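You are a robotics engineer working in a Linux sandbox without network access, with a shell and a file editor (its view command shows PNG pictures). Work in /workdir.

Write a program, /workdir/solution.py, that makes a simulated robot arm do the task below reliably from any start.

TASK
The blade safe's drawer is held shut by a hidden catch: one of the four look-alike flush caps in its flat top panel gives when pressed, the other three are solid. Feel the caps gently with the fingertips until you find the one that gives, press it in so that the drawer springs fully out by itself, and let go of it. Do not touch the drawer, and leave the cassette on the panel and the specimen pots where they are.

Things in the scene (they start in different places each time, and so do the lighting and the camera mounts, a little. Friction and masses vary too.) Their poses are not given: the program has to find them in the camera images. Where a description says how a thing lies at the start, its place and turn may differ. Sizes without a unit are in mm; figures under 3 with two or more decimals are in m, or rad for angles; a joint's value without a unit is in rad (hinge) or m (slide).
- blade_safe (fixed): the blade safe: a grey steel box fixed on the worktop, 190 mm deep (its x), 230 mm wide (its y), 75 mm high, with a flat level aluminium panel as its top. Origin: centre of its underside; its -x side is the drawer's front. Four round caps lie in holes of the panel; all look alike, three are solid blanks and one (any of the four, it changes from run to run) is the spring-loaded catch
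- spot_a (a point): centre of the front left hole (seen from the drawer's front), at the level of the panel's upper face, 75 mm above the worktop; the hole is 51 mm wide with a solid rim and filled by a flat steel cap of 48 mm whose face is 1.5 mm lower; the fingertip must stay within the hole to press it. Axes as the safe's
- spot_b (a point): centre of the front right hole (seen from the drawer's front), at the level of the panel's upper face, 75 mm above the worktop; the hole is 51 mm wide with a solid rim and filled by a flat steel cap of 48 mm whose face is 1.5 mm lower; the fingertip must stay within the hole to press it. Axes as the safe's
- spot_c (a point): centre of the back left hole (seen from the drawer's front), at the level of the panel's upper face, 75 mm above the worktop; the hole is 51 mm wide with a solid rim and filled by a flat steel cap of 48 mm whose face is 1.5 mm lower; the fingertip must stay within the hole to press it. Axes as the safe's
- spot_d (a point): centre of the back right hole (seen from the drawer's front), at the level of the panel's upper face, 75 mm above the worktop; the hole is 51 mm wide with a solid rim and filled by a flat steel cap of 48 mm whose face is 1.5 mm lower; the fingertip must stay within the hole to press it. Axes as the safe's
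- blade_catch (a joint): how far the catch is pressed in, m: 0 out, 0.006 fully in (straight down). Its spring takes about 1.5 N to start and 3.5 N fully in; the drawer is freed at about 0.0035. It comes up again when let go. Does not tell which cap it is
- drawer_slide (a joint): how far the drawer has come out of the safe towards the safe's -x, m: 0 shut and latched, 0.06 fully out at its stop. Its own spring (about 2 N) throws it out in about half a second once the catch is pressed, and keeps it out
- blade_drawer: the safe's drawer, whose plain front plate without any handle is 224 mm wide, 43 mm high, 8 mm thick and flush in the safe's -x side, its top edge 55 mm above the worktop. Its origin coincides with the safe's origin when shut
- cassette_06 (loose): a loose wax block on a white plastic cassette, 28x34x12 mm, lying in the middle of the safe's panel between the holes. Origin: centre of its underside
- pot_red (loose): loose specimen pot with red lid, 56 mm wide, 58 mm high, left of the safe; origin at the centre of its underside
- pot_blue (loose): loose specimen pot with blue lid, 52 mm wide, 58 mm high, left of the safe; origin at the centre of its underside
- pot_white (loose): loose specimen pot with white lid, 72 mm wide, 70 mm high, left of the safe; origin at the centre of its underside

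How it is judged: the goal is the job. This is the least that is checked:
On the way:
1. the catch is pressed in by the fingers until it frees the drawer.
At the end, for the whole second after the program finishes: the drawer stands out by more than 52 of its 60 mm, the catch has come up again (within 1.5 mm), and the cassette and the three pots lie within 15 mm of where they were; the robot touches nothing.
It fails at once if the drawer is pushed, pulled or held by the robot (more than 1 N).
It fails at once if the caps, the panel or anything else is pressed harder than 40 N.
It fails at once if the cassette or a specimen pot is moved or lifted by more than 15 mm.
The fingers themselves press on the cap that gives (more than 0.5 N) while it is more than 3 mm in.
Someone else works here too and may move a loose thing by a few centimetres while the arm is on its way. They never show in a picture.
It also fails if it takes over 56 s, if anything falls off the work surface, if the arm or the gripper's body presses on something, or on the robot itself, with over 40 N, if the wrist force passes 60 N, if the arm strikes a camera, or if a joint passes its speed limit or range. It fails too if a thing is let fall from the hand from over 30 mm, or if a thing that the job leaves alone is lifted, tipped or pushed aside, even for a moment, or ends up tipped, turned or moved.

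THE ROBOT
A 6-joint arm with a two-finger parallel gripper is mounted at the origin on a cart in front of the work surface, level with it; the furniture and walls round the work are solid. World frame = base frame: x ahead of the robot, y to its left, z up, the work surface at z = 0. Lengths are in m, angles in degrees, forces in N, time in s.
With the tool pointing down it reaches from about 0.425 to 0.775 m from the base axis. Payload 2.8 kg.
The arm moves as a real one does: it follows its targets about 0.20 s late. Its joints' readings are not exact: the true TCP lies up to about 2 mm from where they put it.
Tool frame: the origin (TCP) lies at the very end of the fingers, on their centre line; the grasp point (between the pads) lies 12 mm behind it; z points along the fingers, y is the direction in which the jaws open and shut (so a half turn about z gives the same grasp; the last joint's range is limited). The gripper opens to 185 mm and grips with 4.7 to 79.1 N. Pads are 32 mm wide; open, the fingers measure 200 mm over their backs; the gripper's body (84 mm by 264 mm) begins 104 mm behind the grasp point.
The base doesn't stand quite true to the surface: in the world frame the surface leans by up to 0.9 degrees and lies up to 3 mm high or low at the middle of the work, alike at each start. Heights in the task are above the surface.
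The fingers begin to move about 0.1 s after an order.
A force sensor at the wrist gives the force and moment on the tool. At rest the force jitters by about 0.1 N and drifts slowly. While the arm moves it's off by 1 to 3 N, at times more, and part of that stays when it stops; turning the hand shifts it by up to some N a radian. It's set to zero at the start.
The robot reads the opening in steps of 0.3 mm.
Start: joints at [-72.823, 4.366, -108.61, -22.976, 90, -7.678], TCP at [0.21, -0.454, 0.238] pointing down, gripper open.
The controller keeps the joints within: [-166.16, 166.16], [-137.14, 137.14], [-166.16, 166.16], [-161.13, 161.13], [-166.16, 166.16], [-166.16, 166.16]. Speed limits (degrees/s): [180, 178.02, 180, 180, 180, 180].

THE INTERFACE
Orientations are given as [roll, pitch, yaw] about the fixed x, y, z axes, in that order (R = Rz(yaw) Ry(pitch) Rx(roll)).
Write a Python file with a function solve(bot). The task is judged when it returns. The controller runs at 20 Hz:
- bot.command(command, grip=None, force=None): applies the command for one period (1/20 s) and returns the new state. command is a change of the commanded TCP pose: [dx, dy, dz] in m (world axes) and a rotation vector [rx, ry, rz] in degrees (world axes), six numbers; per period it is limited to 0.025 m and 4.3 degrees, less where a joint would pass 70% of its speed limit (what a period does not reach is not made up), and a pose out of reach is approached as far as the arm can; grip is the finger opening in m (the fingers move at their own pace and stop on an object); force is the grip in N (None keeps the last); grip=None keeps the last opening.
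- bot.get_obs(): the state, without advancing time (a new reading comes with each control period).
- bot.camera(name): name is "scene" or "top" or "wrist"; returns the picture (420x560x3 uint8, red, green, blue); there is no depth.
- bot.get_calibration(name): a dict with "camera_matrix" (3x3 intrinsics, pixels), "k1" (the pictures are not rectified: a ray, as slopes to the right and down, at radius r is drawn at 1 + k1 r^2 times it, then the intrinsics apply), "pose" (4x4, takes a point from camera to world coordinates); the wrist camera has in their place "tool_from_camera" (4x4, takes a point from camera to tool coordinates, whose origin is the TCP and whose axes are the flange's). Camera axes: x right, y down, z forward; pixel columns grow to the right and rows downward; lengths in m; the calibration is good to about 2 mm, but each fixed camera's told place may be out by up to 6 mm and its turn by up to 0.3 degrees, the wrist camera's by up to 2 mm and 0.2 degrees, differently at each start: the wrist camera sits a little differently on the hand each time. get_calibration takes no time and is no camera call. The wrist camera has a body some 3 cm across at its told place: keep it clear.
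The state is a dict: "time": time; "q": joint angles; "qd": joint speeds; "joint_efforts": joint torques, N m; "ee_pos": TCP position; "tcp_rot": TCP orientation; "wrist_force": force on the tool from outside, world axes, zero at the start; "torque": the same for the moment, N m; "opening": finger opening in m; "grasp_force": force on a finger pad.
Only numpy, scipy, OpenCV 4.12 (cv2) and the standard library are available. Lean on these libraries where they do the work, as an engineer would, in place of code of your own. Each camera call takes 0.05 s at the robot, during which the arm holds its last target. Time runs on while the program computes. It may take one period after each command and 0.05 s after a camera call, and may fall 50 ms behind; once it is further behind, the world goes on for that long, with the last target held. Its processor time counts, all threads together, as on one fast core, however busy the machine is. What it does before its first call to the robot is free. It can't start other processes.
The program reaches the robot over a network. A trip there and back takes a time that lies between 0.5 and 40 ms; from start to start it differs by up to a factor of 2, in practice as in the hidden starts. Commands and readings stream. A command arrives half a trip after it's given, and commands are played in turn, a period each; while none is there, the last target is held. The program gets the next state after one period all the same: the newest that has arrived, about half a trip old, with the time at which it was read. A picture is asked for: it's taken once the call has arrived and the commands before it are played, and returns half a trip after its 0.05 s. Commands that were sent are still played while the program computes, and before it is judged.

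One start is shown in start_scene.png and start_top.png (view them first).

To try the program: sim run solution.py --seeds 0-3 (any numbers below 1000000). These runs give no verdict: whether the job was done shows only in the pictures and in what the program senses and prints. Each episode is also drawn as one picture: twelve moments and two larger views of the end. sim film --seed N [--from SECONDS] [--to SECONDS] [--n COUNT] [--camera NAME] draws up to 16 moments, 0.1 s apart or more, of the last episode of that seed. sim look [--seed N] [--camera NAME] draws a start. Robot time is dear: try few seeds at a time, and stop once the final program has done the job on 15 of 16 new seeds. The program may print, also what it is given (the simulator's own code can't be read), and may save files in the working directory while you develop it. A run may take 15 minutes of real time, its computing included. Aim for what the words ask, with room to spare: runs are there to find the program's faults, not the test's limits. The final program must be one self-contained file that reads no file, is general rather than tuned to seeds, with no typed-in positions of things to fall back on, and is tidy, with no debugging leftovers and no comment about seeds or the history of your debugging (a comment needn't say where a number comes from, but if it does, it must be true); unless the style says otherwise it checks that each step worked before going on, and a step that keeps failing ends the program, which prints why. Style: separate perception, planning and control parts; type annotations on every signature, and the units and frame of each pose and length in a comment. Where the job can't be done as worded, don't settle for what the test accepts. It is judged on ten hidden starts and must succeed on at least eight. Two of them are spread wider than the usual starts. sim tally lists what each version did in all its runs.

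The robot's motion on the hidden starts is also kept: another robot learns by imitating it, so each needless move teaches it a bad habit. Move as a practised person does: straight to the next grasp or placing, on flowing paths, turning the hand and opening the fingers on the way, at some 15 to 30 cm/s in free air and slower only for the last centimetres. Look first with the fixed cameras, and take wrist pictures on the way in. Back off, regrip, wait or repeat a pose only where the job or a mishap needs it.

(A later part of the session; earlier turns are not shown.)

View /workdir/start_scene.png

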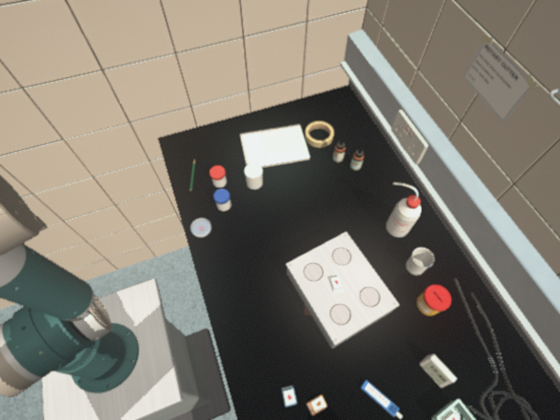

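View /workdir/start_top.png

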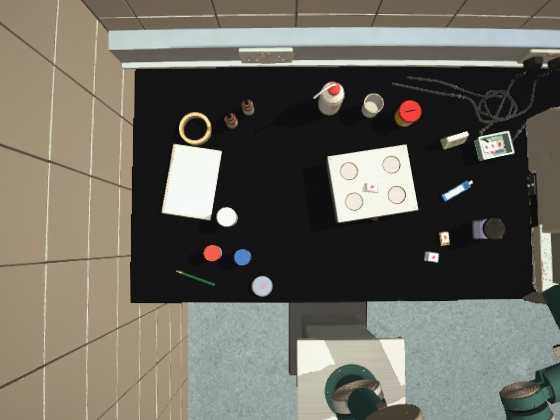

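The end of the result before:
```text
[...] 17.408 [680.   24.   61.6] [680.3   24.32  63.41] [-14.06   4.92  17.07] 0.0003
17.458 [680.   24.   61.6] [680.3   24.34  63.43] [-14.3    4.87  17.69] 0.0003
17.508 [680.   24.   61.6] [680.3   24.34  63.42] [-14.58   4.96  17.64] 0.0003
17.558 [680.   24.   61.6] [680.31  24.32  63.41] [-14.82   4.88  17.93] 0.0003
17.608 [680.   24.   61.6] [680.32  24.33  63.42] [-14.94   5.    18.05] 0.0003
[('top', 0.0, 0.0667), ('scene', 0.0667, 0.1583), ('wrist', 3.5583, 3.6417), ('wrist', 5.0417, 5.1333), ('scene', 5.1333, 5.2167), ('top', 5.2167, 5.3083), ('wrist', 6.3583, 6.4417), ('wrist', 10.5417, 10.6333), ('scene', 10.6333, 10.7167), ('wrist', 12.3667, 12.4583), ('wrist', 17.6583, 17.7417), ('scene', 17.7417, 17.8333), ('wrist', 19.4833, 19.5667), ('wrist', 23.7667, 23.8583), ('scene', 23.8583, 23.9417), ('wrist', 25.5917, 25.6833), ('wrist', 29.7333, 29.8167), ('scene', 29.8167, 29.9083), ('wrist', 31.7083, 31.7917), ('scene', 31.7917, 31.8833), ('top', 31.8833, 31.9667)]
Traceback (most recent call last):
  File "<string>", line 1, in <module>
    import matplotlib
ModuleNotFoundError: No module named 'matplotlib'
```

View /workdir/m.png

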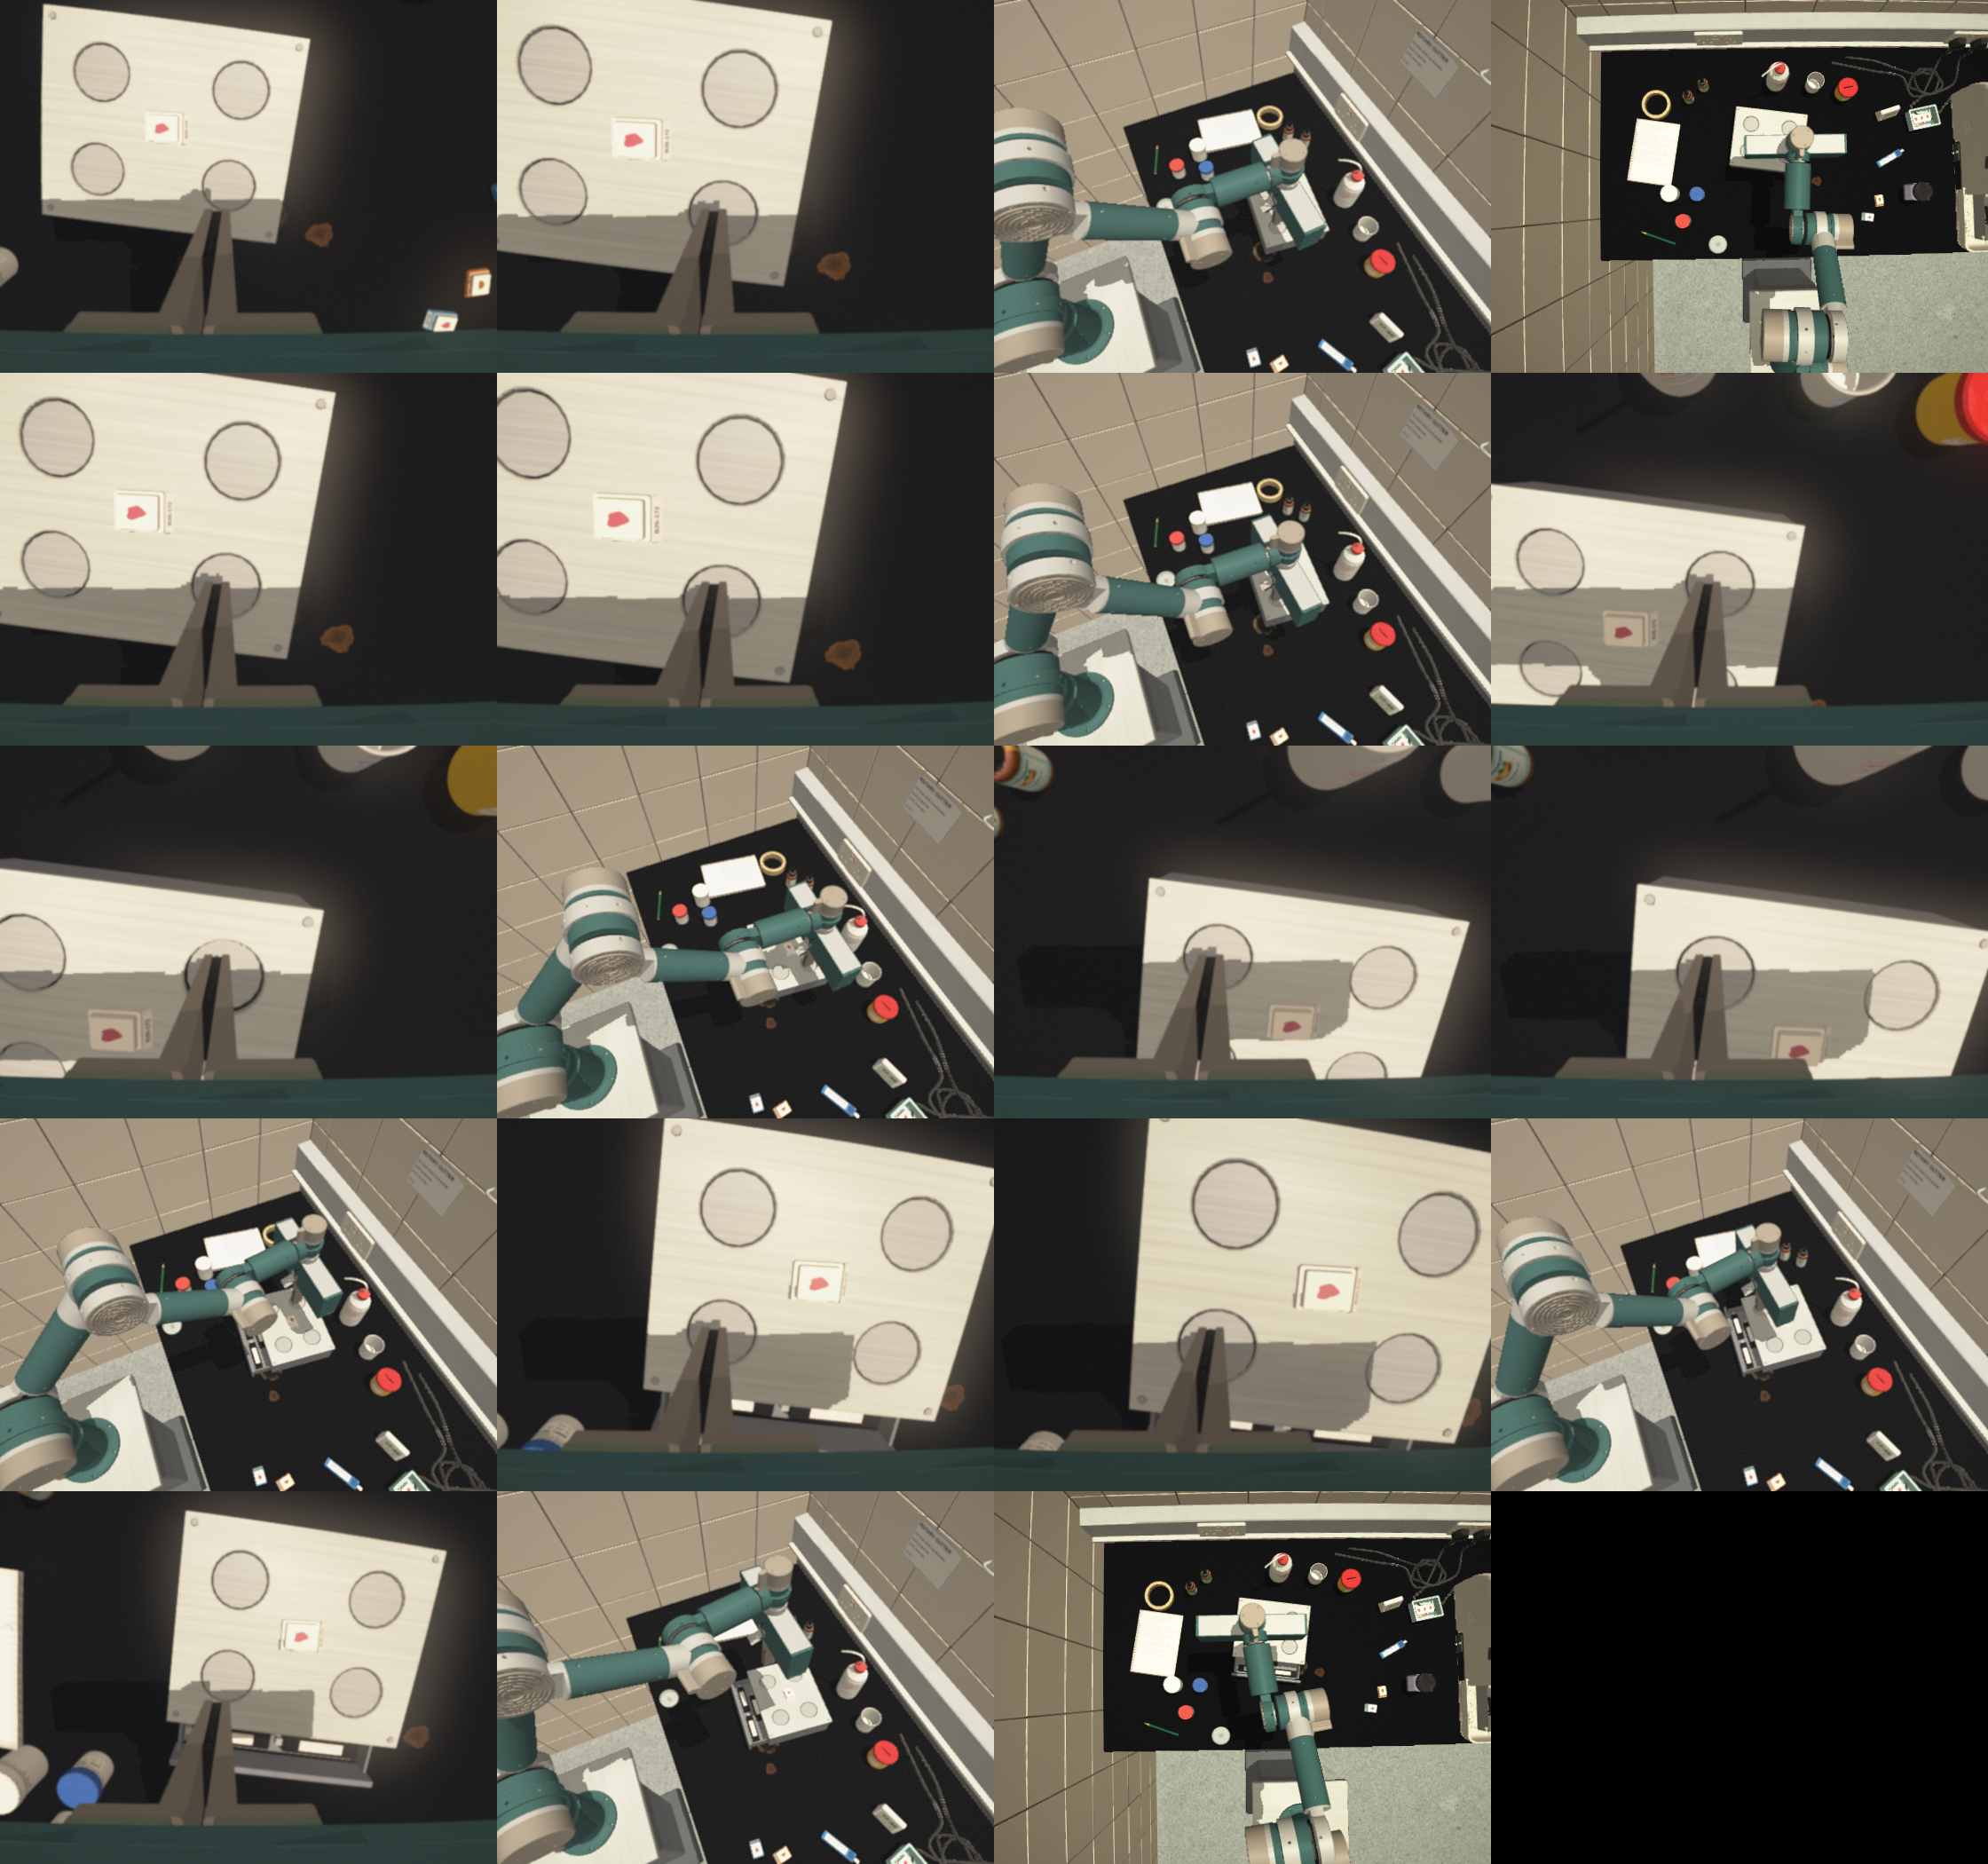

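```bash
cd /workdir; cat > solution.py <<'E'
"""Open the blade safe: feel its four caps, press the one that gives, let go.

Lengths are in m, angles in rad, forces in N and times in s unless noted.
Frames:
  world  the robot's base: x ahead, y left, z up.
  panel  origin in the middle of the safe's upper face, axes as the safe's
         (the drawer comes out towards -x, the side that faces the robot).
  tool   origin at the fingertips (TCP), z along the fingers, y across the jaws.
A pose is a 4x4 matrix that takes points from its own frame to the world.
"""
from __future__ import annotations

import itertools
from dataclasses import dataclass
from typing import Any

import cv2
import numpy as np
from scipy.interpolate import BPoly
from scipy.ndimage import gaussian_filter1d, uniform_filter1d
from scipy.optimize import least_squares
from scipy.spatial.transform import Rotation

Array = np.ndarray
State = dict[str, Any]

# The safe and the cassette, m.
PANEL_HALF = np.array([0.095, 0.115])  # along panel x and y
PANEL_HEIGHT = 0.075                   # above the worktop
RING_RADIUS = 0.02475                  # middle of the dark gap round a cap
CAP_RECESS = 0.0015                    # a cap's face below the panel
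DRAWER_DROP = 0.020                    # top of the drawer's front below the panel
DRAWER_OUT = 0.052                     # travel that counts as fully out
CASSETTE_HEIGHT = 0.012
CASSETTE_RADIUS = 0.022                # half its diagonal

# The hand, m in the tool frame.
TIP_HALF = np.array([0.016, 0.009])    # the shut fingertips, along tool x and y
# Shut fingers and gripper body as (half x, half y, z) cross-sections, with a margin.
HAND_SHAPES = (((0.019, 0.011, 0.002), (0.022, 0.028, -0.100)),
               ((0.030, 0.070, -0.095), (0.046, 0.135, -0.114), (0.046, 0.135, -0.150)))
# Fingers down and jaws along world y: the wide body keeps clear of what stands behind the safe.
HAND_DOWN = Rotation.from_euler("x", np.pi)

# Motion.
PERIOD = 0.05           # s
ARM_LAG = 0.22          # s
TRAVEL_SPEED = 0.28     # m/s
HOP_SPEED = 0.18        # m/s
ACCELERATION = 0.7      # m/s^2
LANDING_RATE = 6.0      # 1/s, speed allowed per distance still to go
FEEL_SPEED = 0.003      # m/s; with the arm's lag this keeps a touch near 10 N
PRESS_SPEED = 0.007     # m/s
HOP_HEIGHT = 0.034      # m above the caps, clears the cassette
LOOK_HEIGHT = 0.090     # m of the TCP above the panel for wrist pictures
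SEEN_GAP = 0.0045       # m above a cap where feeling starts, height known by sight
FELT_GAP = 0.0022       # the same, once another cap has been touched
SEARCH_DEPTH = 0.012    # m below a cap's expected face at which to give up
PRESS_DEPTH = 0.0052    # m, between the catch's release and its stop
GIVE_DEPTH = 0.004      # m of travel that marks the catch
MAX_AIM_SHIFT = 0.004   # m off a hole's centre, the fingertips still inside it

# Forces along world z.
TOUCH_FORCE = 1.0       # below the catch's preload
SOLID_FORCE = 5.5       # above the catch's full spring force
BUMP_FORCE = 10.0       # in any direction, while travelling
GRIP_FORCE = 20.0

ROUNDS = 2              # times the caps are gone over before giving up


class StepFailed(Exception):
    """A step did not work and cannot be made good."""


# ---------------------------------------------------------------- geometry

def make_pose(rotation: Rotation, position: Array) -> Array:
    """Pose from a rotation and a position (m, world)."""
    pose = np.eye(4)
    pose[:3, :3], pose[:3, 3] = rotation.as_matrix(), position
    return pose


def transform(pose: Array, points: Array) -> Array:
    """Points (..., 3; m) taken from the pose's own frame to its parent."""
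    return points @ pose[:3, :3].T + pose[:3, 3]


def at_height(xy: Array, z: float = 0.0) -> Array:
    """Points (..., 2; m) given the height z (m) in the same frame."""
    return np.concatenate([xy, np.full(xy.shape[:-1] + (1,), z)], axis=-1)


def grid(xs: Array, ys: Array) -> Array:
    """All (x, y) pairs (m), x along the rows and y along the columns."""
    return np.stack(np.meshgrid(xs, ys, indexing="ij"), axis=-1)


def smoothstep(count: int) -> Array:
    """Weights that rise smoothly from just over 0 to 1."""
    u = np.linspace(0.0, 1.0, count + 1)[1:]
    return u * u * (3.0 - 2.0 * u)


# -------------------------------------------------------------- perception

@dataclass
class View:
    """A picture and the camera that took it."""
    image: Array     # RGB, float32
    matrix: Array    # intrinsics, pixels
    k1: float
    pose: Array      # camera to world, m
    clear: Array     # uint8, 1 where the hand does not hide the scene

    def pixels(self, points: Array) -> Array:
        """Pixel (column, row) of points (..., 3; m, world)."""
        local = transform(np.linalg.inv(self.pose), points)
        slope = local[..., :2] / local[..., 2:]
        radius2 = np.minimum(slope[..., :1] ** 2 + slope[..., 1:] ** 2, 2.0)
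        slope = slope * (1.0 + self.k1 * radius2)
        return (slope * np.diag(self.matrix)[:2] + self.matrix[:2, 2]).astype(np.float32)

    def sample(self, points: Array) -> tuple[Array, Array]:
        """Colour and visibility of points (rows, columns, 3; m, world)."""
        pixels = self.pixels(points)
        colour = cv2.remap(self.image, pixels, None, cv2.INTER_LINEAR,
                           borderMode=cv2.BORDER_REPLICATE)
        return colour, cv2.remap(self.clear, pixels, None, cv2.INTER_NEAREST) > 0

    def onto(self, plane: Array, points: Array) -> Array:
        """Where the sight lines through points (m, world) meet z = 0 of the pose `plane`,
        as (x, y) in that frame."""
        to_plane = np.linalg.inv(plane)
        eye = transform(to_plane, self.pose[:3, 3])
        rays = transform(to_plane, points) - eye
        return eye[:2] - rays[..., :2] * eye[2] / rays[..., 2:]


@dataclass
class Safe:
    """What is known of the safe."""
    pose: Array              # panel to world, m
    holes: Array             # (4, 2) hole centres, m, panel
    cassette: Array | None   # (2,) its centre, m, panel; None if not seen


def fixed_view(image: Array, calibration: dict[str, Any]) -> View:
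    """View of a fixed camera."""
    return View(image.astype(np.float32), np.asarray(calibration["camera_matrix"]),
                calibration["k1"], np.asarray(calibration["pose"]),
                np.ones(image.shape[:2], np.uint8))


def wrist_view(image: Array, calibration: dict[str, Any], tool: Array) -> View:
    """View of the wrist camera, given the tool's pose (m, world), with the shut hand masked."""
    view = fixed_view(image, {**calibration, "pose": tool @ calibration["tool_from_camera"]})
    for shape in HAND_SHAPES:
        corners = np.array([(sx * x, sy * y, z) for x, y, z in shape
                            for sx in (-1, 1) for sy in np.linspace(-1, 1, 5)])
        outline = cv2.convexHull(view.pixels(transform(tool, corners)))
        cv2.fillConvexPoly(view.clear, outline.astype(np.int32), 0)
    return view


def grey(colour: Array) -> Array:
    """Brightness of an RGB picture."""
    return cv2.cvtColor(colour, cv2.COLOR_RGB2GRAY)


def search_panel(view: View) -> Array:
    """Rough pose (m, world) of the bright rectangle of the panel's size within the arm's reach."""
    step, border, size = 0.005, 0.015, 69  # m per cell, m of dark surround, cells
    cells = grid(np.arange(0.2, 1.0, step), np.arange(-0.65, 0.65, step))
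    colour, _ = view.sample(at_height(cells, PANEL_HEIGHT))
    _, bright = cv2.threshold(grey(colour).astype(np.uint8), 0, 1, cv2.THRESH_OTSU)
    bright = bright.astype(np.float32)
    offsets = (np.arange(size) - size // 2) * step
    window = grid(offsets, offsets)
    best_score, best_pose = -np.inf, np.eye(4)
    for yaw in np.radians(np.arange(-88.0, 90.0, 4.0)):
        turn = Rotation.from_euler("z", yaw)
        outside = (np.abs(window @ turn.as_matrix()[:2, :2]) - PANEL_HALF).max(axis=-1)
        inner, rim = outside < 0, (outside >= 0) & (outside < border)
        kernel = (inner / inner.sum() - rim / rim.sum()).astype(np.float32)
        _, score, _, (column, row) = cv2.minMaxLoc(cv2.matchTemplate(bright, kernel, cv2.TM_CCORR))
        if score > best_score:
            centre = cells[row + size // 2, column + size // 2]
            best_score, best_pose = score, make_pose(turn, at_height(centre, PANEL_HEIGHT))
    return best_pose


def panel_edge_points(view: View, pose: Array, reach: float) -> tuple[Array, Array]:
    """Points (m, world) on the panel's outline within `reach` (m) of where `pose` puts it,
    and for each its edge's outward normal (panel)."""
    step = 0.0004  # m
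    across = np.arange(-reach, reach + step, step)
    normals = np.repeat([(1.0, 0.0), (-1.0, 0.0), (0.0, 1.0), (0.0, -1.0)], 30, axis=0)
    along = np.tile(np.linspace(-0.9, 0.9, 30), 4)[:, None]
    feet = (normals + along * np.abs(normals[:, ::-1])) * PANEL_HALF
    lines = feet[:, None] + across[None, :, None] * normals[:, None]
    colour, seen = view.sample(transform(pose, at_height(lines)))
    fall = -gaussian_filter1d(grey(colour), 2.0, axis=1, order=1, mode="nearest")
    rows = np.arange(len(feet))
    peak = fall[:, 1:-1].argmax(axis=1) + 1
    left, middle, right = fall[rows, peak - 1], fall[rows, peak], fall[rows, peak + 1]
    offset = across[peak] + step * 0.5 * (right - left) / np.maximum(2 * middle - left - right, 1e-6)
    good = seen.all(axis=1) & (middle > 3.0) & (middle >= np.maximum(left, right))
    points = feet + offset[:, None] * normals
    return transform(pose, at_height(points[good])), normals[good]


def fit_panel(view: View, pose: Array, reach: float, close_up: bool) -> Array | None:
    """Panel pose (m, world) fitted to its outline, None if that is not seen.
    Height and lean can only be told from a close-up."""
    points, normals = panel_edge_points(view, pose, reach)
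    if len(points) < 30:
        return None
    half = np.abs(normals) @ PANEL_HALF
    # Expected spread of the rotation vector (rad) and of the shift (m), panel frame.
    spread = np.array([0.01, 0.01, 0.1, 0.02, 0.02, 0.01] if close_up else
                      [1e-4, 1e-4, 0.1, 0.02, 0.02, 1e-4])
    noise = 0.0003 if close_up else 0.001  # m

    def moved(change: Array) -> Array:
        change = change * spread
        return pose @ make_pose(Rotation.from_rotvec(change[:3]), change[3:])

    def residuals(change: Array) -> Array:
        misses = (view.onto(moved(change), points) * normals).sum(axis=1) - half
        return np.concatenate([misses / noise, change])

    fit = least_squares(residuals, np.zeros(6), loss="soft_l1", max_nfev=15, ftol=1e-3)
    agreeing = np.abs(fit.fun[:len(points)]) < 3.0
    return moved(fit.x) if agreeing.sum() >= 30 else None


def find_hole(view: View, pose: Array, guess: Array, reach: float) -> Array | None:
    """Centre (m, panel) of the dark ring within `reach` (m) of `guess`, None if there is none."""
    step = 0.001  # m
    ring_cells, reach_cells = round(RING_RADIUS / step) + 4, round(reach / step)
    offsets = np.arange(-ring_cells - reach_cells, ring_cells + reach_cells + 1) * step
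    colour, seen = view.sample(transform(pose, at_height(guess + grid(offsets, offsets))))
    darkness = cv2.morphologyEx(np.log(grey(colour) + 10.0), cv2.MORPH_BLACKHAT,
                                cv2.getStructuringElement(cv2.MORPH_ELLIPSE, (9, 9)))
    darkness = np.minimum(darkness, 0.4) * seen
    inner = offsets[reach_cells:-reach_cells]
    radius = np.linalg.norm(grid(inner, inner), axis=-1)
    ring = np.exp(-0.5 * ((radius - RING_RADIUS) / 0.0012) ** 2).astype(np.float32)
    match = cv2.matchTemplate(darkness, ring, cv2.TM_CCORR) / ring.sum()
    _, peak, _, (column, row) = cv2.minMaxLoc(match)
    if peak < max(0.03, 2.5 * float(np.median(match))) or not (
            0 < min(row, column) and max(row, column) < 2 * reach_cells):
        return None
    top = match[row - 1:row + 2, column - 1:column + 2]
    centre = [0.5 * (c - a) / max(2 * b - a - c, 1e-9) for a, b, c in (top[:, 1], top[1])]
    return guess + (np.array([row, column]) + centre - reach_cells) * step


def find_cassette(view: View, pose: Array) -> Array | None:
    """Centre (m, panel) of the cassette, told by the red specimen in its wax."""
    step = 0.002  # m
    cells = grid(*(np.arange(-half, half, step) for half in PANEL_HALF))
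    colour, seen = view.sample(transform(pose, at_height(cells, CASSETTE_HEIGHT)))
    red = seen & (colour[..., 0] > 1.3 * colour[..., 1] + 10) & (colour[..., 0] > 90)
    return np.median(cells[red], axis=0) if red.sum() >= 6 else None


def locate_safe(view: View) -> Safe | None:
    """The safe as a fixed camera shows it, None unless the panel and all four holes are seen."""
    pose = fit_panel(view, search_panel(view), 0.012, close_up=False)
    if pose is None:
        return None
    quarters = PANEL_HALF / 2 * np.array([(-1, 1), (-1, -1), (1, 1), (1, -1)])
    holes = [find_hole(view, pose, quarter, 0.028) for quarter in quarters]
    if any(hole is None for hole in holes):
        return None
    return Safe(pose, np.array(holes), find_cassette(view, pose))


def refine_safe(view: View, safe: Safe) -> Safe | None:
    """The safe measured anew in a wrist picture, None if too little of it is seen."""
    found = [find_hole(view, safe.pose, hole, 0.022) for hole in safe.holes]
    shifts = [new - old for new, old in zip(found, safe.holes) if new is not None]
    if len(shifts) < 2:
        return None
    shifted = safe.pose @ make_pose(Rotation.identity(), at_height(np.median(shifts, axis=0)))
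    pose = fit_panel(view, shifted, 0.007, close_up=True)
    if pose is None:
        return None
    holes = safe.holes.copy()
    for index, hole in enumerate(safe.holes):
        centre = find_hole(view, pose, hole, 0.008)
        if centre is not None:
            holes[index] = centre
    cassette = find_cassette(view, pose)
    return Safe(pose, holes, safe.cassette if cassette is None else cassette)


def drawer_travel(view: View, pose: Array) -> float:
    """How far (m) the drawer's front stands out, 0 if no edge is seen before the safe."""
    step = 0.0005  # m
    travels = np.arange(0.025, 0.075, step)
    cells = grid(-PANEL_HALF[0] - travels, np.linspace(-0.1, 0.1, 50))
    colour, seen = view.sample(transform(pose, at_height(cells, -DRAWER_DROP)))
    columns = seen.all(axis=0)
    if columns.sum() < 8:
        return 0.0
    profile = np.median(np.log(grey(colour)[:, columns] + 10.0), axis=1)
    fall = -gaussian_filter1d(profile, 2.0, order=1, mode="nearest")
    edges = np.flatnonzero((fall[1:-1] > 0.03) & (fall[1:-1] >= np.maximum(fall[:-2], fall[2:])))
    return float(travels[edges[-1] + 1]) if len(edges) else 0.0


# ---------------------------------------------------------------- planning

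def cassette_clearance(safe: Safe, spot: Array) -> float:
    """Least gap (m) between the cassette and fingertips that stand at `spot` (m, panel)."""
    if safe.cassette is None:
        return np.inf
    apart = (safe.pose[:3, :3] @ at_height(safe.cassette - spot))[:2]
    return float(np.linalg.norm(np.maximum(np.abs(apart) - TIP_HALF, 0.0))) - CASSETTE_RADIUS


def aim_spot(safe: Safe, cap: int) -> Array:
    """Where (m, panel) to touch a cap: its centre, or a little aside if the cassette is near."""
    hole = safe.holes[cap]
    lacking = MAX_AIM_SHIFT - cassette_clearance(safe, hole)
    if lacking <= 0:
        return hole
    away = hole - safe.cassette
    return hole + away / max(np.linalg.norm(away), 1e-6) * min(lacking, MAX_AIM_SHIFT)


def cap_point(safe: Safe, cap: int, above: float = 0.0) -> Array:
    """The point (m, world) `above` (m) the place where a cap's face is to be touched."""
    return transform(safe.pose, at_height(aim_spot(safe, cap), above - CAP_RECESS))


def next_cap(safe: Safe, caps: list[int], hand: Array) -> int:
    """First cap of the shortest tour from `hand` (m, world); those the cassette crowds go last."""
    free = [cap for cap in caps if cassette_clearance(safe, aim_spot(safe, cap)) > 0] or caps
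    points = {cap: cap_point(safe, cap) for cap in free}

    def length(order: tuple[int, ...]) -> float:
        stops = np.array([hand] + [points[cap] for cap in order])
        return float(np.linalg.norm(np.diff(stops, axis=0), axis=1).sum())

    return min(itertools.permutations(free), key=length)[0]


def lifted(point: Array, z: float) -> Array:
    """The point (m, world) straight above `point` at the world height z (m)."""
    return at_height(point[:2], z)


def timed_path(controls: list[Array], speed: float, lands: bool) -> Array:
    """TCP targets (m, world), one a period, along the Bezier curve of `controls` (m, world).
    A path that `lands` eases down to feeling speed."""
    curve = BPoly(np.array(controls)[:, None, :], [0.0, 1.0])(np.linspace(0.0, 1.0, 600))
    steps = np.linalg.norm(np.diff(curve, axis=0), axis=1)
    done = np.cumsum(steps) - steps / 2
    to_go = steps.sum() - done
    speeds = np.minimum(speed, np.sqrt(2 * ACCELERATION * np.minimum(done, to_go)) + FEEL_SPEED)
    if lands:
        speeds = np.minimum(speeds, FEEL_SPEED + LANDING_RATE * to_go)
    times = np.concatenate([[0.0], np.cumsum(steps / speeds)])
    ticks = np.arange(0.0, times[-1] + 2 * PERIOD, PERIOD)
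    path = np.stack([np.interp(ticks, times, axis) for axis in curve.T], axis=1)
    return uniform_filter1d(path, 3, axis=0, mode="nearest")


def approach_path(start: Array, goal: Array) -> Array:
    """One sweep from `start` that comes down on `goal` from above (m, world)."""
    over = lifted(goal, max(start[2], goal[2] + LOOK_HEIGHT))
    return timed_path([start, over, over, goal], TRAVEL_SPEED, lands=True)


def hop_path(start: Array, goal: Array) -> Array:
    """An arch from `start` to `goal` (m, world), upright at both ends."""
    top = max(start[2], goal[2] + HOP_HEIGHT)
    up, over = lifted(start, top), lifted(goal, top)
    return timed_path([start, up, up, over, over, goal], HOP_SPEED, lands=True)


def withdraw_path(start: Array, safe: Safe) -> Array:
    """From `start` (m, world) up and back over the front edge, where the drawer can be seen."""
    side = transform(np.linalg.inv(safe.pose), start)[1]
    goal = transform(safe.pose, np.array([-0.8 * PANEL_HALF[0], 0.7 * side, LOOK_HEIGHT]))
    up = lifted(start, max(start[2], goal[2] - LOOK_HEIGHT / 2))
    return timed_path([start, up, up, goal], HOP_SPEED, lands=False)


# ----------------------------------------------------------------- control

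@dataclass
class Feel:
    """What the fingertips found at a cap."""
    face: float    # m, world height at which it was met
    gave: bool


def tool_pose(state: State) -> Array:
    """Tool pose (m, world) in a state."""
    return make_pose(Rotation.from_euler("xyz", state["tcp_rot"], degrees=True), state["ee_pos"])


class Arm:
    """Streams TCP targets, with the fingers shut, and takes wrist pictures."""

    def __init__(self, bot: Any) -> None:
        self.bot = bot
        self.state: State = bot.get_obs()
        self.target = np.array(self.state["ee_pos"])                      # m, world
        self.attitude = Rotation.from_matrix(tool_pose(self.state)[:3, :3])  # world
        self.forces = [np.array(self.state["wrist_force"])]               # N, world, one a period

    def step(self, target: Array, attitude: Rotation | None = None) -> None:
        """Command a TCP position (m, world) and attitude (world) for one period."""
        attitude = self.attitude if attitude is None else attitude
        turn = (attitude * self.attitude.inv()).as_rotvec(degrees=True)
        self.state = self.bot.command(np.concatenate([target - self.target, turn]),
                                      grip=0.0, force=GRIP_FORCE)
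        self.target, self.attitude = np.array(target), attitude
        self.forces.append(np.array(self.state["wrist_force"]))

    def hold(self, duration: float) -> None:
        """Keep the target for `duration` (s)."""
        for _ in range(round(duration / PERIOD)):
            self.step(self.target)

    def follow(self, path: Array, attitude: Rotation | None = None) -> bool:
        """Run along `path` (m, world), turning to `attitude` on the way.
        False if the hand ran into something; it has then backed off upwards."""
        first = self.attitude
        turn = np.zeros(3) if attitude is None else (attitude * first.inv()).as_rotvec()
        for index, (target, share) in enumerate(zip(path, smoothstep(len(path)))):
            self.step(target, Rotation.from_rotvec(turn * share) * first)
            # The first readings may still hold the force of the cap just left.
            if index >= 16 and np.linalg.norm(
                    self.forces[-1] - np.median(self.forces[-7:-1], axis=0)) > BUMP_FORCE:
                self.back_off()
                return False
        return True

    def back_off(self) -> None:
        """Lift the hand straight up from where it really is."""
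        start, goal = self.target, self.state["ee_pos"] + np.array([0.0, 0.0, HOP_HEIGHT])
        for share in np.linspace(0.25, 1.0, 6):
            self.step(start + share * (goal - start))
        self.hold(ARM_LAG)

    def look(self) -> View:
        """A wrist picture, with the tool's pose interpolated to the moment it was taken."""
        before = self.bot.get_obs()
        image = self.bot.camera("wrist")
        self.state = after = self.bot.get_obs()
        span = max(after["time"] - before["time"], PERIOD)
        tool = tool_pose(after)
        tool[:3, 3] -= (after["ee_pos"] - before["ee_pos"]) * PERIOD / span
        return wrist_view(image, self.bot.get_calibration("wrist"), tool)

    def creep_to_touch(self, lowest: float) -> float | None:
        """Creep down until the force steps up, no further than the world height `lowest` (m).
        Returns the force reading (N) from just before the touch, None if nothing was met."""
        while self.target[2] > lowest:
            self.step(self.target - np.array([0.0, 0.0, FEEL_SPEED * PERIOD]))
            rest = float(np.median(self.forces[-7:-2], axis=0)[2])
            if self.forces[-1][2] - rest > TOUCH_FORCE:
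                return rest
        return None

    def feel(self, expected: float) -> Feel | None:
        """Touch the cap expected at the world height `expected` (m) and press it in if it gives.
        None if nothing was met."""
        while (rest := self.creep_to_touch(expected - SEARCH_DEPTH)) is not None:
            face = float(self.state["ee_pos"][2])
            # The lagging arm sinks a little further: a solid cap shows at once by its force.
            for _ in range(round(ARM_LAG / PERIOD) + 1):
                if self.forces[-1][2] - rest > SOLID_FORCE:
                    return Feel(face, gave=expected - face > GIVE_DEPTH + 0.001)
                self.step(self.target)
            if np.mean(self.forces[-3:], axis=0)[2] - rest > 0.7 * TOUCH_FORCE:
                return Feel(face, gave=self.press(face, rest))
        return None

    def press(self, face: float, rest: float) -> bool:
        """Push a soft cap in from the world height `face` (m); `rest` is the free force
        reading (N). True if it went in as far as the catch does."""
        start = self.target
        depth = PRESS_DEPTH - (face - self.state["ee_pos"][2])
        pushing = np.linspace(0.0, depth, max(2, round(depth / PRESS_SPEED / PERIOD) + 1))[1:]
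        for down in np.concatenate([pushing, np.full(round(ARM_LAG / PERIOD), depth)]):
            self.step(start - np.array([0.0, 0.0, down]))
            if self.forces[-1][2] - rest > SOLID_FORCE:
                break
        return bool(face - self.state["ee_pos"][2] > GIVE_DEPTH)


# -------------------------------------------------------------------- task

def survey(bot: Any) -> Safe:
    """Find the safe with the fixed cameras."""
    for name in ("top", "scene", "top"):
        safe = locate_safe(fixed_view(bot.camera(name), bot.get_calibration(name)))
        if safe is not None:
            return safe
    raise StepFailed("the fixed cameras show no panel with four caps")


def approach(arm: Arm, safe: Safe, cap: int) -> tuple[Safe, bool]:
    """Sweep to just above a cap, correcting the aim by a wrist picture taken on the way down.
    Returns the safe as measured and whether the hand arrived."""
    path = approach_path(arm.target, cap_point(safe, cap, SEEN_GAP))
    split = int(np.argmax(path[:, 2] < safe.pose[2, 3] + LOOK_HEIGHT / 2))
    if not arm.follow(path[:split], HAND_DOWN):
        raise StepFailed("the hand ran into something on its way to the safe")
    for _ in range(3):
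        measured = refine_safe(arm.look(), safe)
        if measured is not None:
            rest = path[split:]
            correction = cap_point(measured, cap, SEEN_GAP) - rest[-1]
            shares = np.ones(len(rest))
            shares[:len(rest) // 2] = smoothstep(len(rest) // 2)
            return measured, arm.follow(rest + shares[:, None] * correction)
        arm.hold(ARM_LAG)
    raise StepFailed("the wrist camera does not show the panel and its caps")


def inspect_drawer(arm: Arm, safe: Safe) -> tuple[Safe, float]:
    """Withdraw the hand and look. Returns the safe as measured and the drawer's travel (m)."""
    if not arm.follow(withdraw_path(arm.target, safe)):
        raise StepFailed("the hand ran into something while withdrawing")
    arm.hold(ARM_LAG)
    view = arm.look()
    safe = refine_safe(view, safe) or safe
    return safe, drawer_travel(view, safe.pose)


def open_safe(bot: Any) -> float:
    """Feel the caps in turn until the drawer is out. Returns its travel (m)."""
    safe = survey(bot)
    arm = Arm(bot)
    cap = next_cap(safe, list(range(4)), arm.target)
    safe, arrived = approach(arm, safe, cap)
    rise, gap = 0.0, SEEN_GAP  # m: how much higher the caps feel than they look; feeling distance
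    for round_number in range(ROUNDS):
        untried = list(range(4))
        while untried:
            if round_number > 0 or len(untried) < 4:
                cap = next_cap(safe, untried, arm.target)
                arrived = arm.follow(hop_path(arm.target, cap_point(safe, cap, rise + gap)))
            untried.remove(cap)
            seen = float(cap_point(safe, cap)[2])
            felt = arm.feel(seen + rise) if arrived else None
            if felt is None:
                print(f"cap {cap} was not met where expected")
                gap = 2 * SEEN_GAP
            elif not felt.gave:
                rise, gap = felt.face - seen, FELT_GAP
            if not untried or (felt is not None and felt.gave):
                safe, travel = inspect_drawer(arm, safe)
                if travel > DRAWER_OUT:
                    return travel
                rise, gap = 0.0, max(gap, SEEN_GAP)
            else:
                cassette = find_cassette(arm.look(), safe.pose)
                safe.cassette = safe.cassette if cassette is None else cassette
    raise StepFailed(f"the drawer is not out after feeling every cap {ROUNDS} times")


def solve(bot: Any) -> None:
    """Open the blade safe, or print why that failed."""
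    try:
        print(f"drawer is out by {open_safe(bot) * 1000:.0f} mm")
    except StepFailed as reason:
        print(f"giving up: {reason}")
E
cat > t2.py <<'E'
import numpy as np,cv2,pickle,time
import solution as S
from scipy.spatial.transform import Rotation as Ro
np.set_printoptions(precision=2,suppress=True,linewidth=200)
L,I=pickle.load(open('d/p1.pkl','rb'))
def show(n,s):
    if s is None: print(n,None);return
    print(n,s.pose[:3,3]*1e3,Ro.from_matrix(s.pose[:3,:3]).as_euler('xyz',degrees=True),S.transform(s.pose,S.at_height(s.holes,-.0015)).ravel()*1e3,None if s.cassette is None else s.cassette*1e3)
for n,im,c,a,b in I[1::-1]:
    t=time.process_time();s=S.locate_safe(S.fixed_view(im,c));show(n,s);print(time.process_time()-t)
o=[]
for n,im,c,a,b in I:
    if n=='wrist':
        t=time.process_time();v=S.wrist_view(im,c,S.tool_pose(b));r=S.refine_safe(v,s);dt=time.process_time()-t
        show(f"{b['ee_pos']*1e3} {dt:.3f}",r); print('   drawer',S.drawer_travel(v,(r or s).pose))
        o.append(np.where(v.clear[...,None]>0,im,im//2+np.uint8([0,0,120])))
cv2.imwrite('m.png',np.hstack([o[0],o[5],o[-1]])[...,::-1])
for a,b in zip(L,L[1:]):
    if b[1]['wrist_force'][2]-a[1]['wrist_force'][2]>2 and a[1]['wrist_force'][2]<1: print(b[1]['ee_pos']*1e3)
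E
python3 t2.py
```

View /workdir/m.png

```text
scene [647.46  87.34  75.14] [ 0.   -0.   -7.72] [611.64 153.33  73.64 595.05  30.97  73.64 698.06 141.71  73.64 681.59  19.39  73.64] None
0.09086850699999993
top [641.45  96.14  75.03] [-0.   -0.   -7.83] [606.21 162.74  73.53 589.71  40.96  73.53 692.81 151.24  73.53 676.1   29.23  73.53] [3. 3.]
0.08392536800000006
[593.12  36.12 180.6 ] 0.031 [646.42  89.17  73.79] [ 0.23  0.22 -7.53] [611.43 155.36  72.7  594.94  33.54  72.22 697.99 144.01  72.37 681.91  22.04  71.88] [3. 3.]
   drawer 0.0
[593.43  36.32 101.03] 0.014 None
   drawer 0.0
[593.19  36.34 100.52] 0.014 None
   drawer 0.0
[593.23  36.32  70.02] 0.013 None
   drawer 0.0
[679.55  25.91 101.49] 0.027 [647.32  88.89  75.72] [ 0.02 -0.04 -7.57] [611.79 155.33  74.21 595.83  33.47  74.17 699.44 141.4   74.27 682.72  21.09  74.23] [3. 3.]
   drawer 0.0
[680.35  24.31  63.44] 0.013 None
   drawer 0.0
[696.13 145.95 100.79] 0.028 [647.2   89.43  72.64] [ 0.04  0.07 -7.53] [611.62 155.85  71.24 595.74  33.98  71.16 698.56 144.77  71.13 682.44  22.63  71.05] [3. 3.]
   drawer 0.0
[696.36 147.37  70.06] 0.028 [647.37  88.36  75.43] [ 0.02  0.04 -7.5 ] [611.75 154.75  73.98 595.95  32.87  73.93 699.2  144.48  73.93 683.56  24.    73.88] [3. 3.]
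   drawer 0.0
[610.18 158.25 100.62] 0.034 [646.34  89.54  72.53] [ 0.04  0.2  -7.56] [610.76 156.4   71.23 594.66  34.31  71.14 698.02 144.85  70.92 681.89  22.86  70.83] [3. 3.]
   drawer 0.0
[609.25 158.31  70.5 ] 0.030 [646.05  89.12  75.05] [-0.04  0.03 -7.63] [611.75 156.39  73.54 596.05  35.5   73.62 698.37 144.95  73.49 682.45  24.49  73.57] [5. 4.]
   drawer 0.0
[608.91 158.34 179.74] 0.030 [647.16  89.6   73.59] [ 0.24  0.18 -7.54] [611.78 156.49  72.48 595.95  34.4   71.97 698.78 145.03  72.21 682.66  22.96  71.7 ] [3. 3.]
   drawer 0.0
[547.69 -20.14 188.58]
[593.18  36.34  70.06]
[680.19  24.29  69.47]
[696.21 147.33  70.11]
[609.23 158.3   70.54]
```

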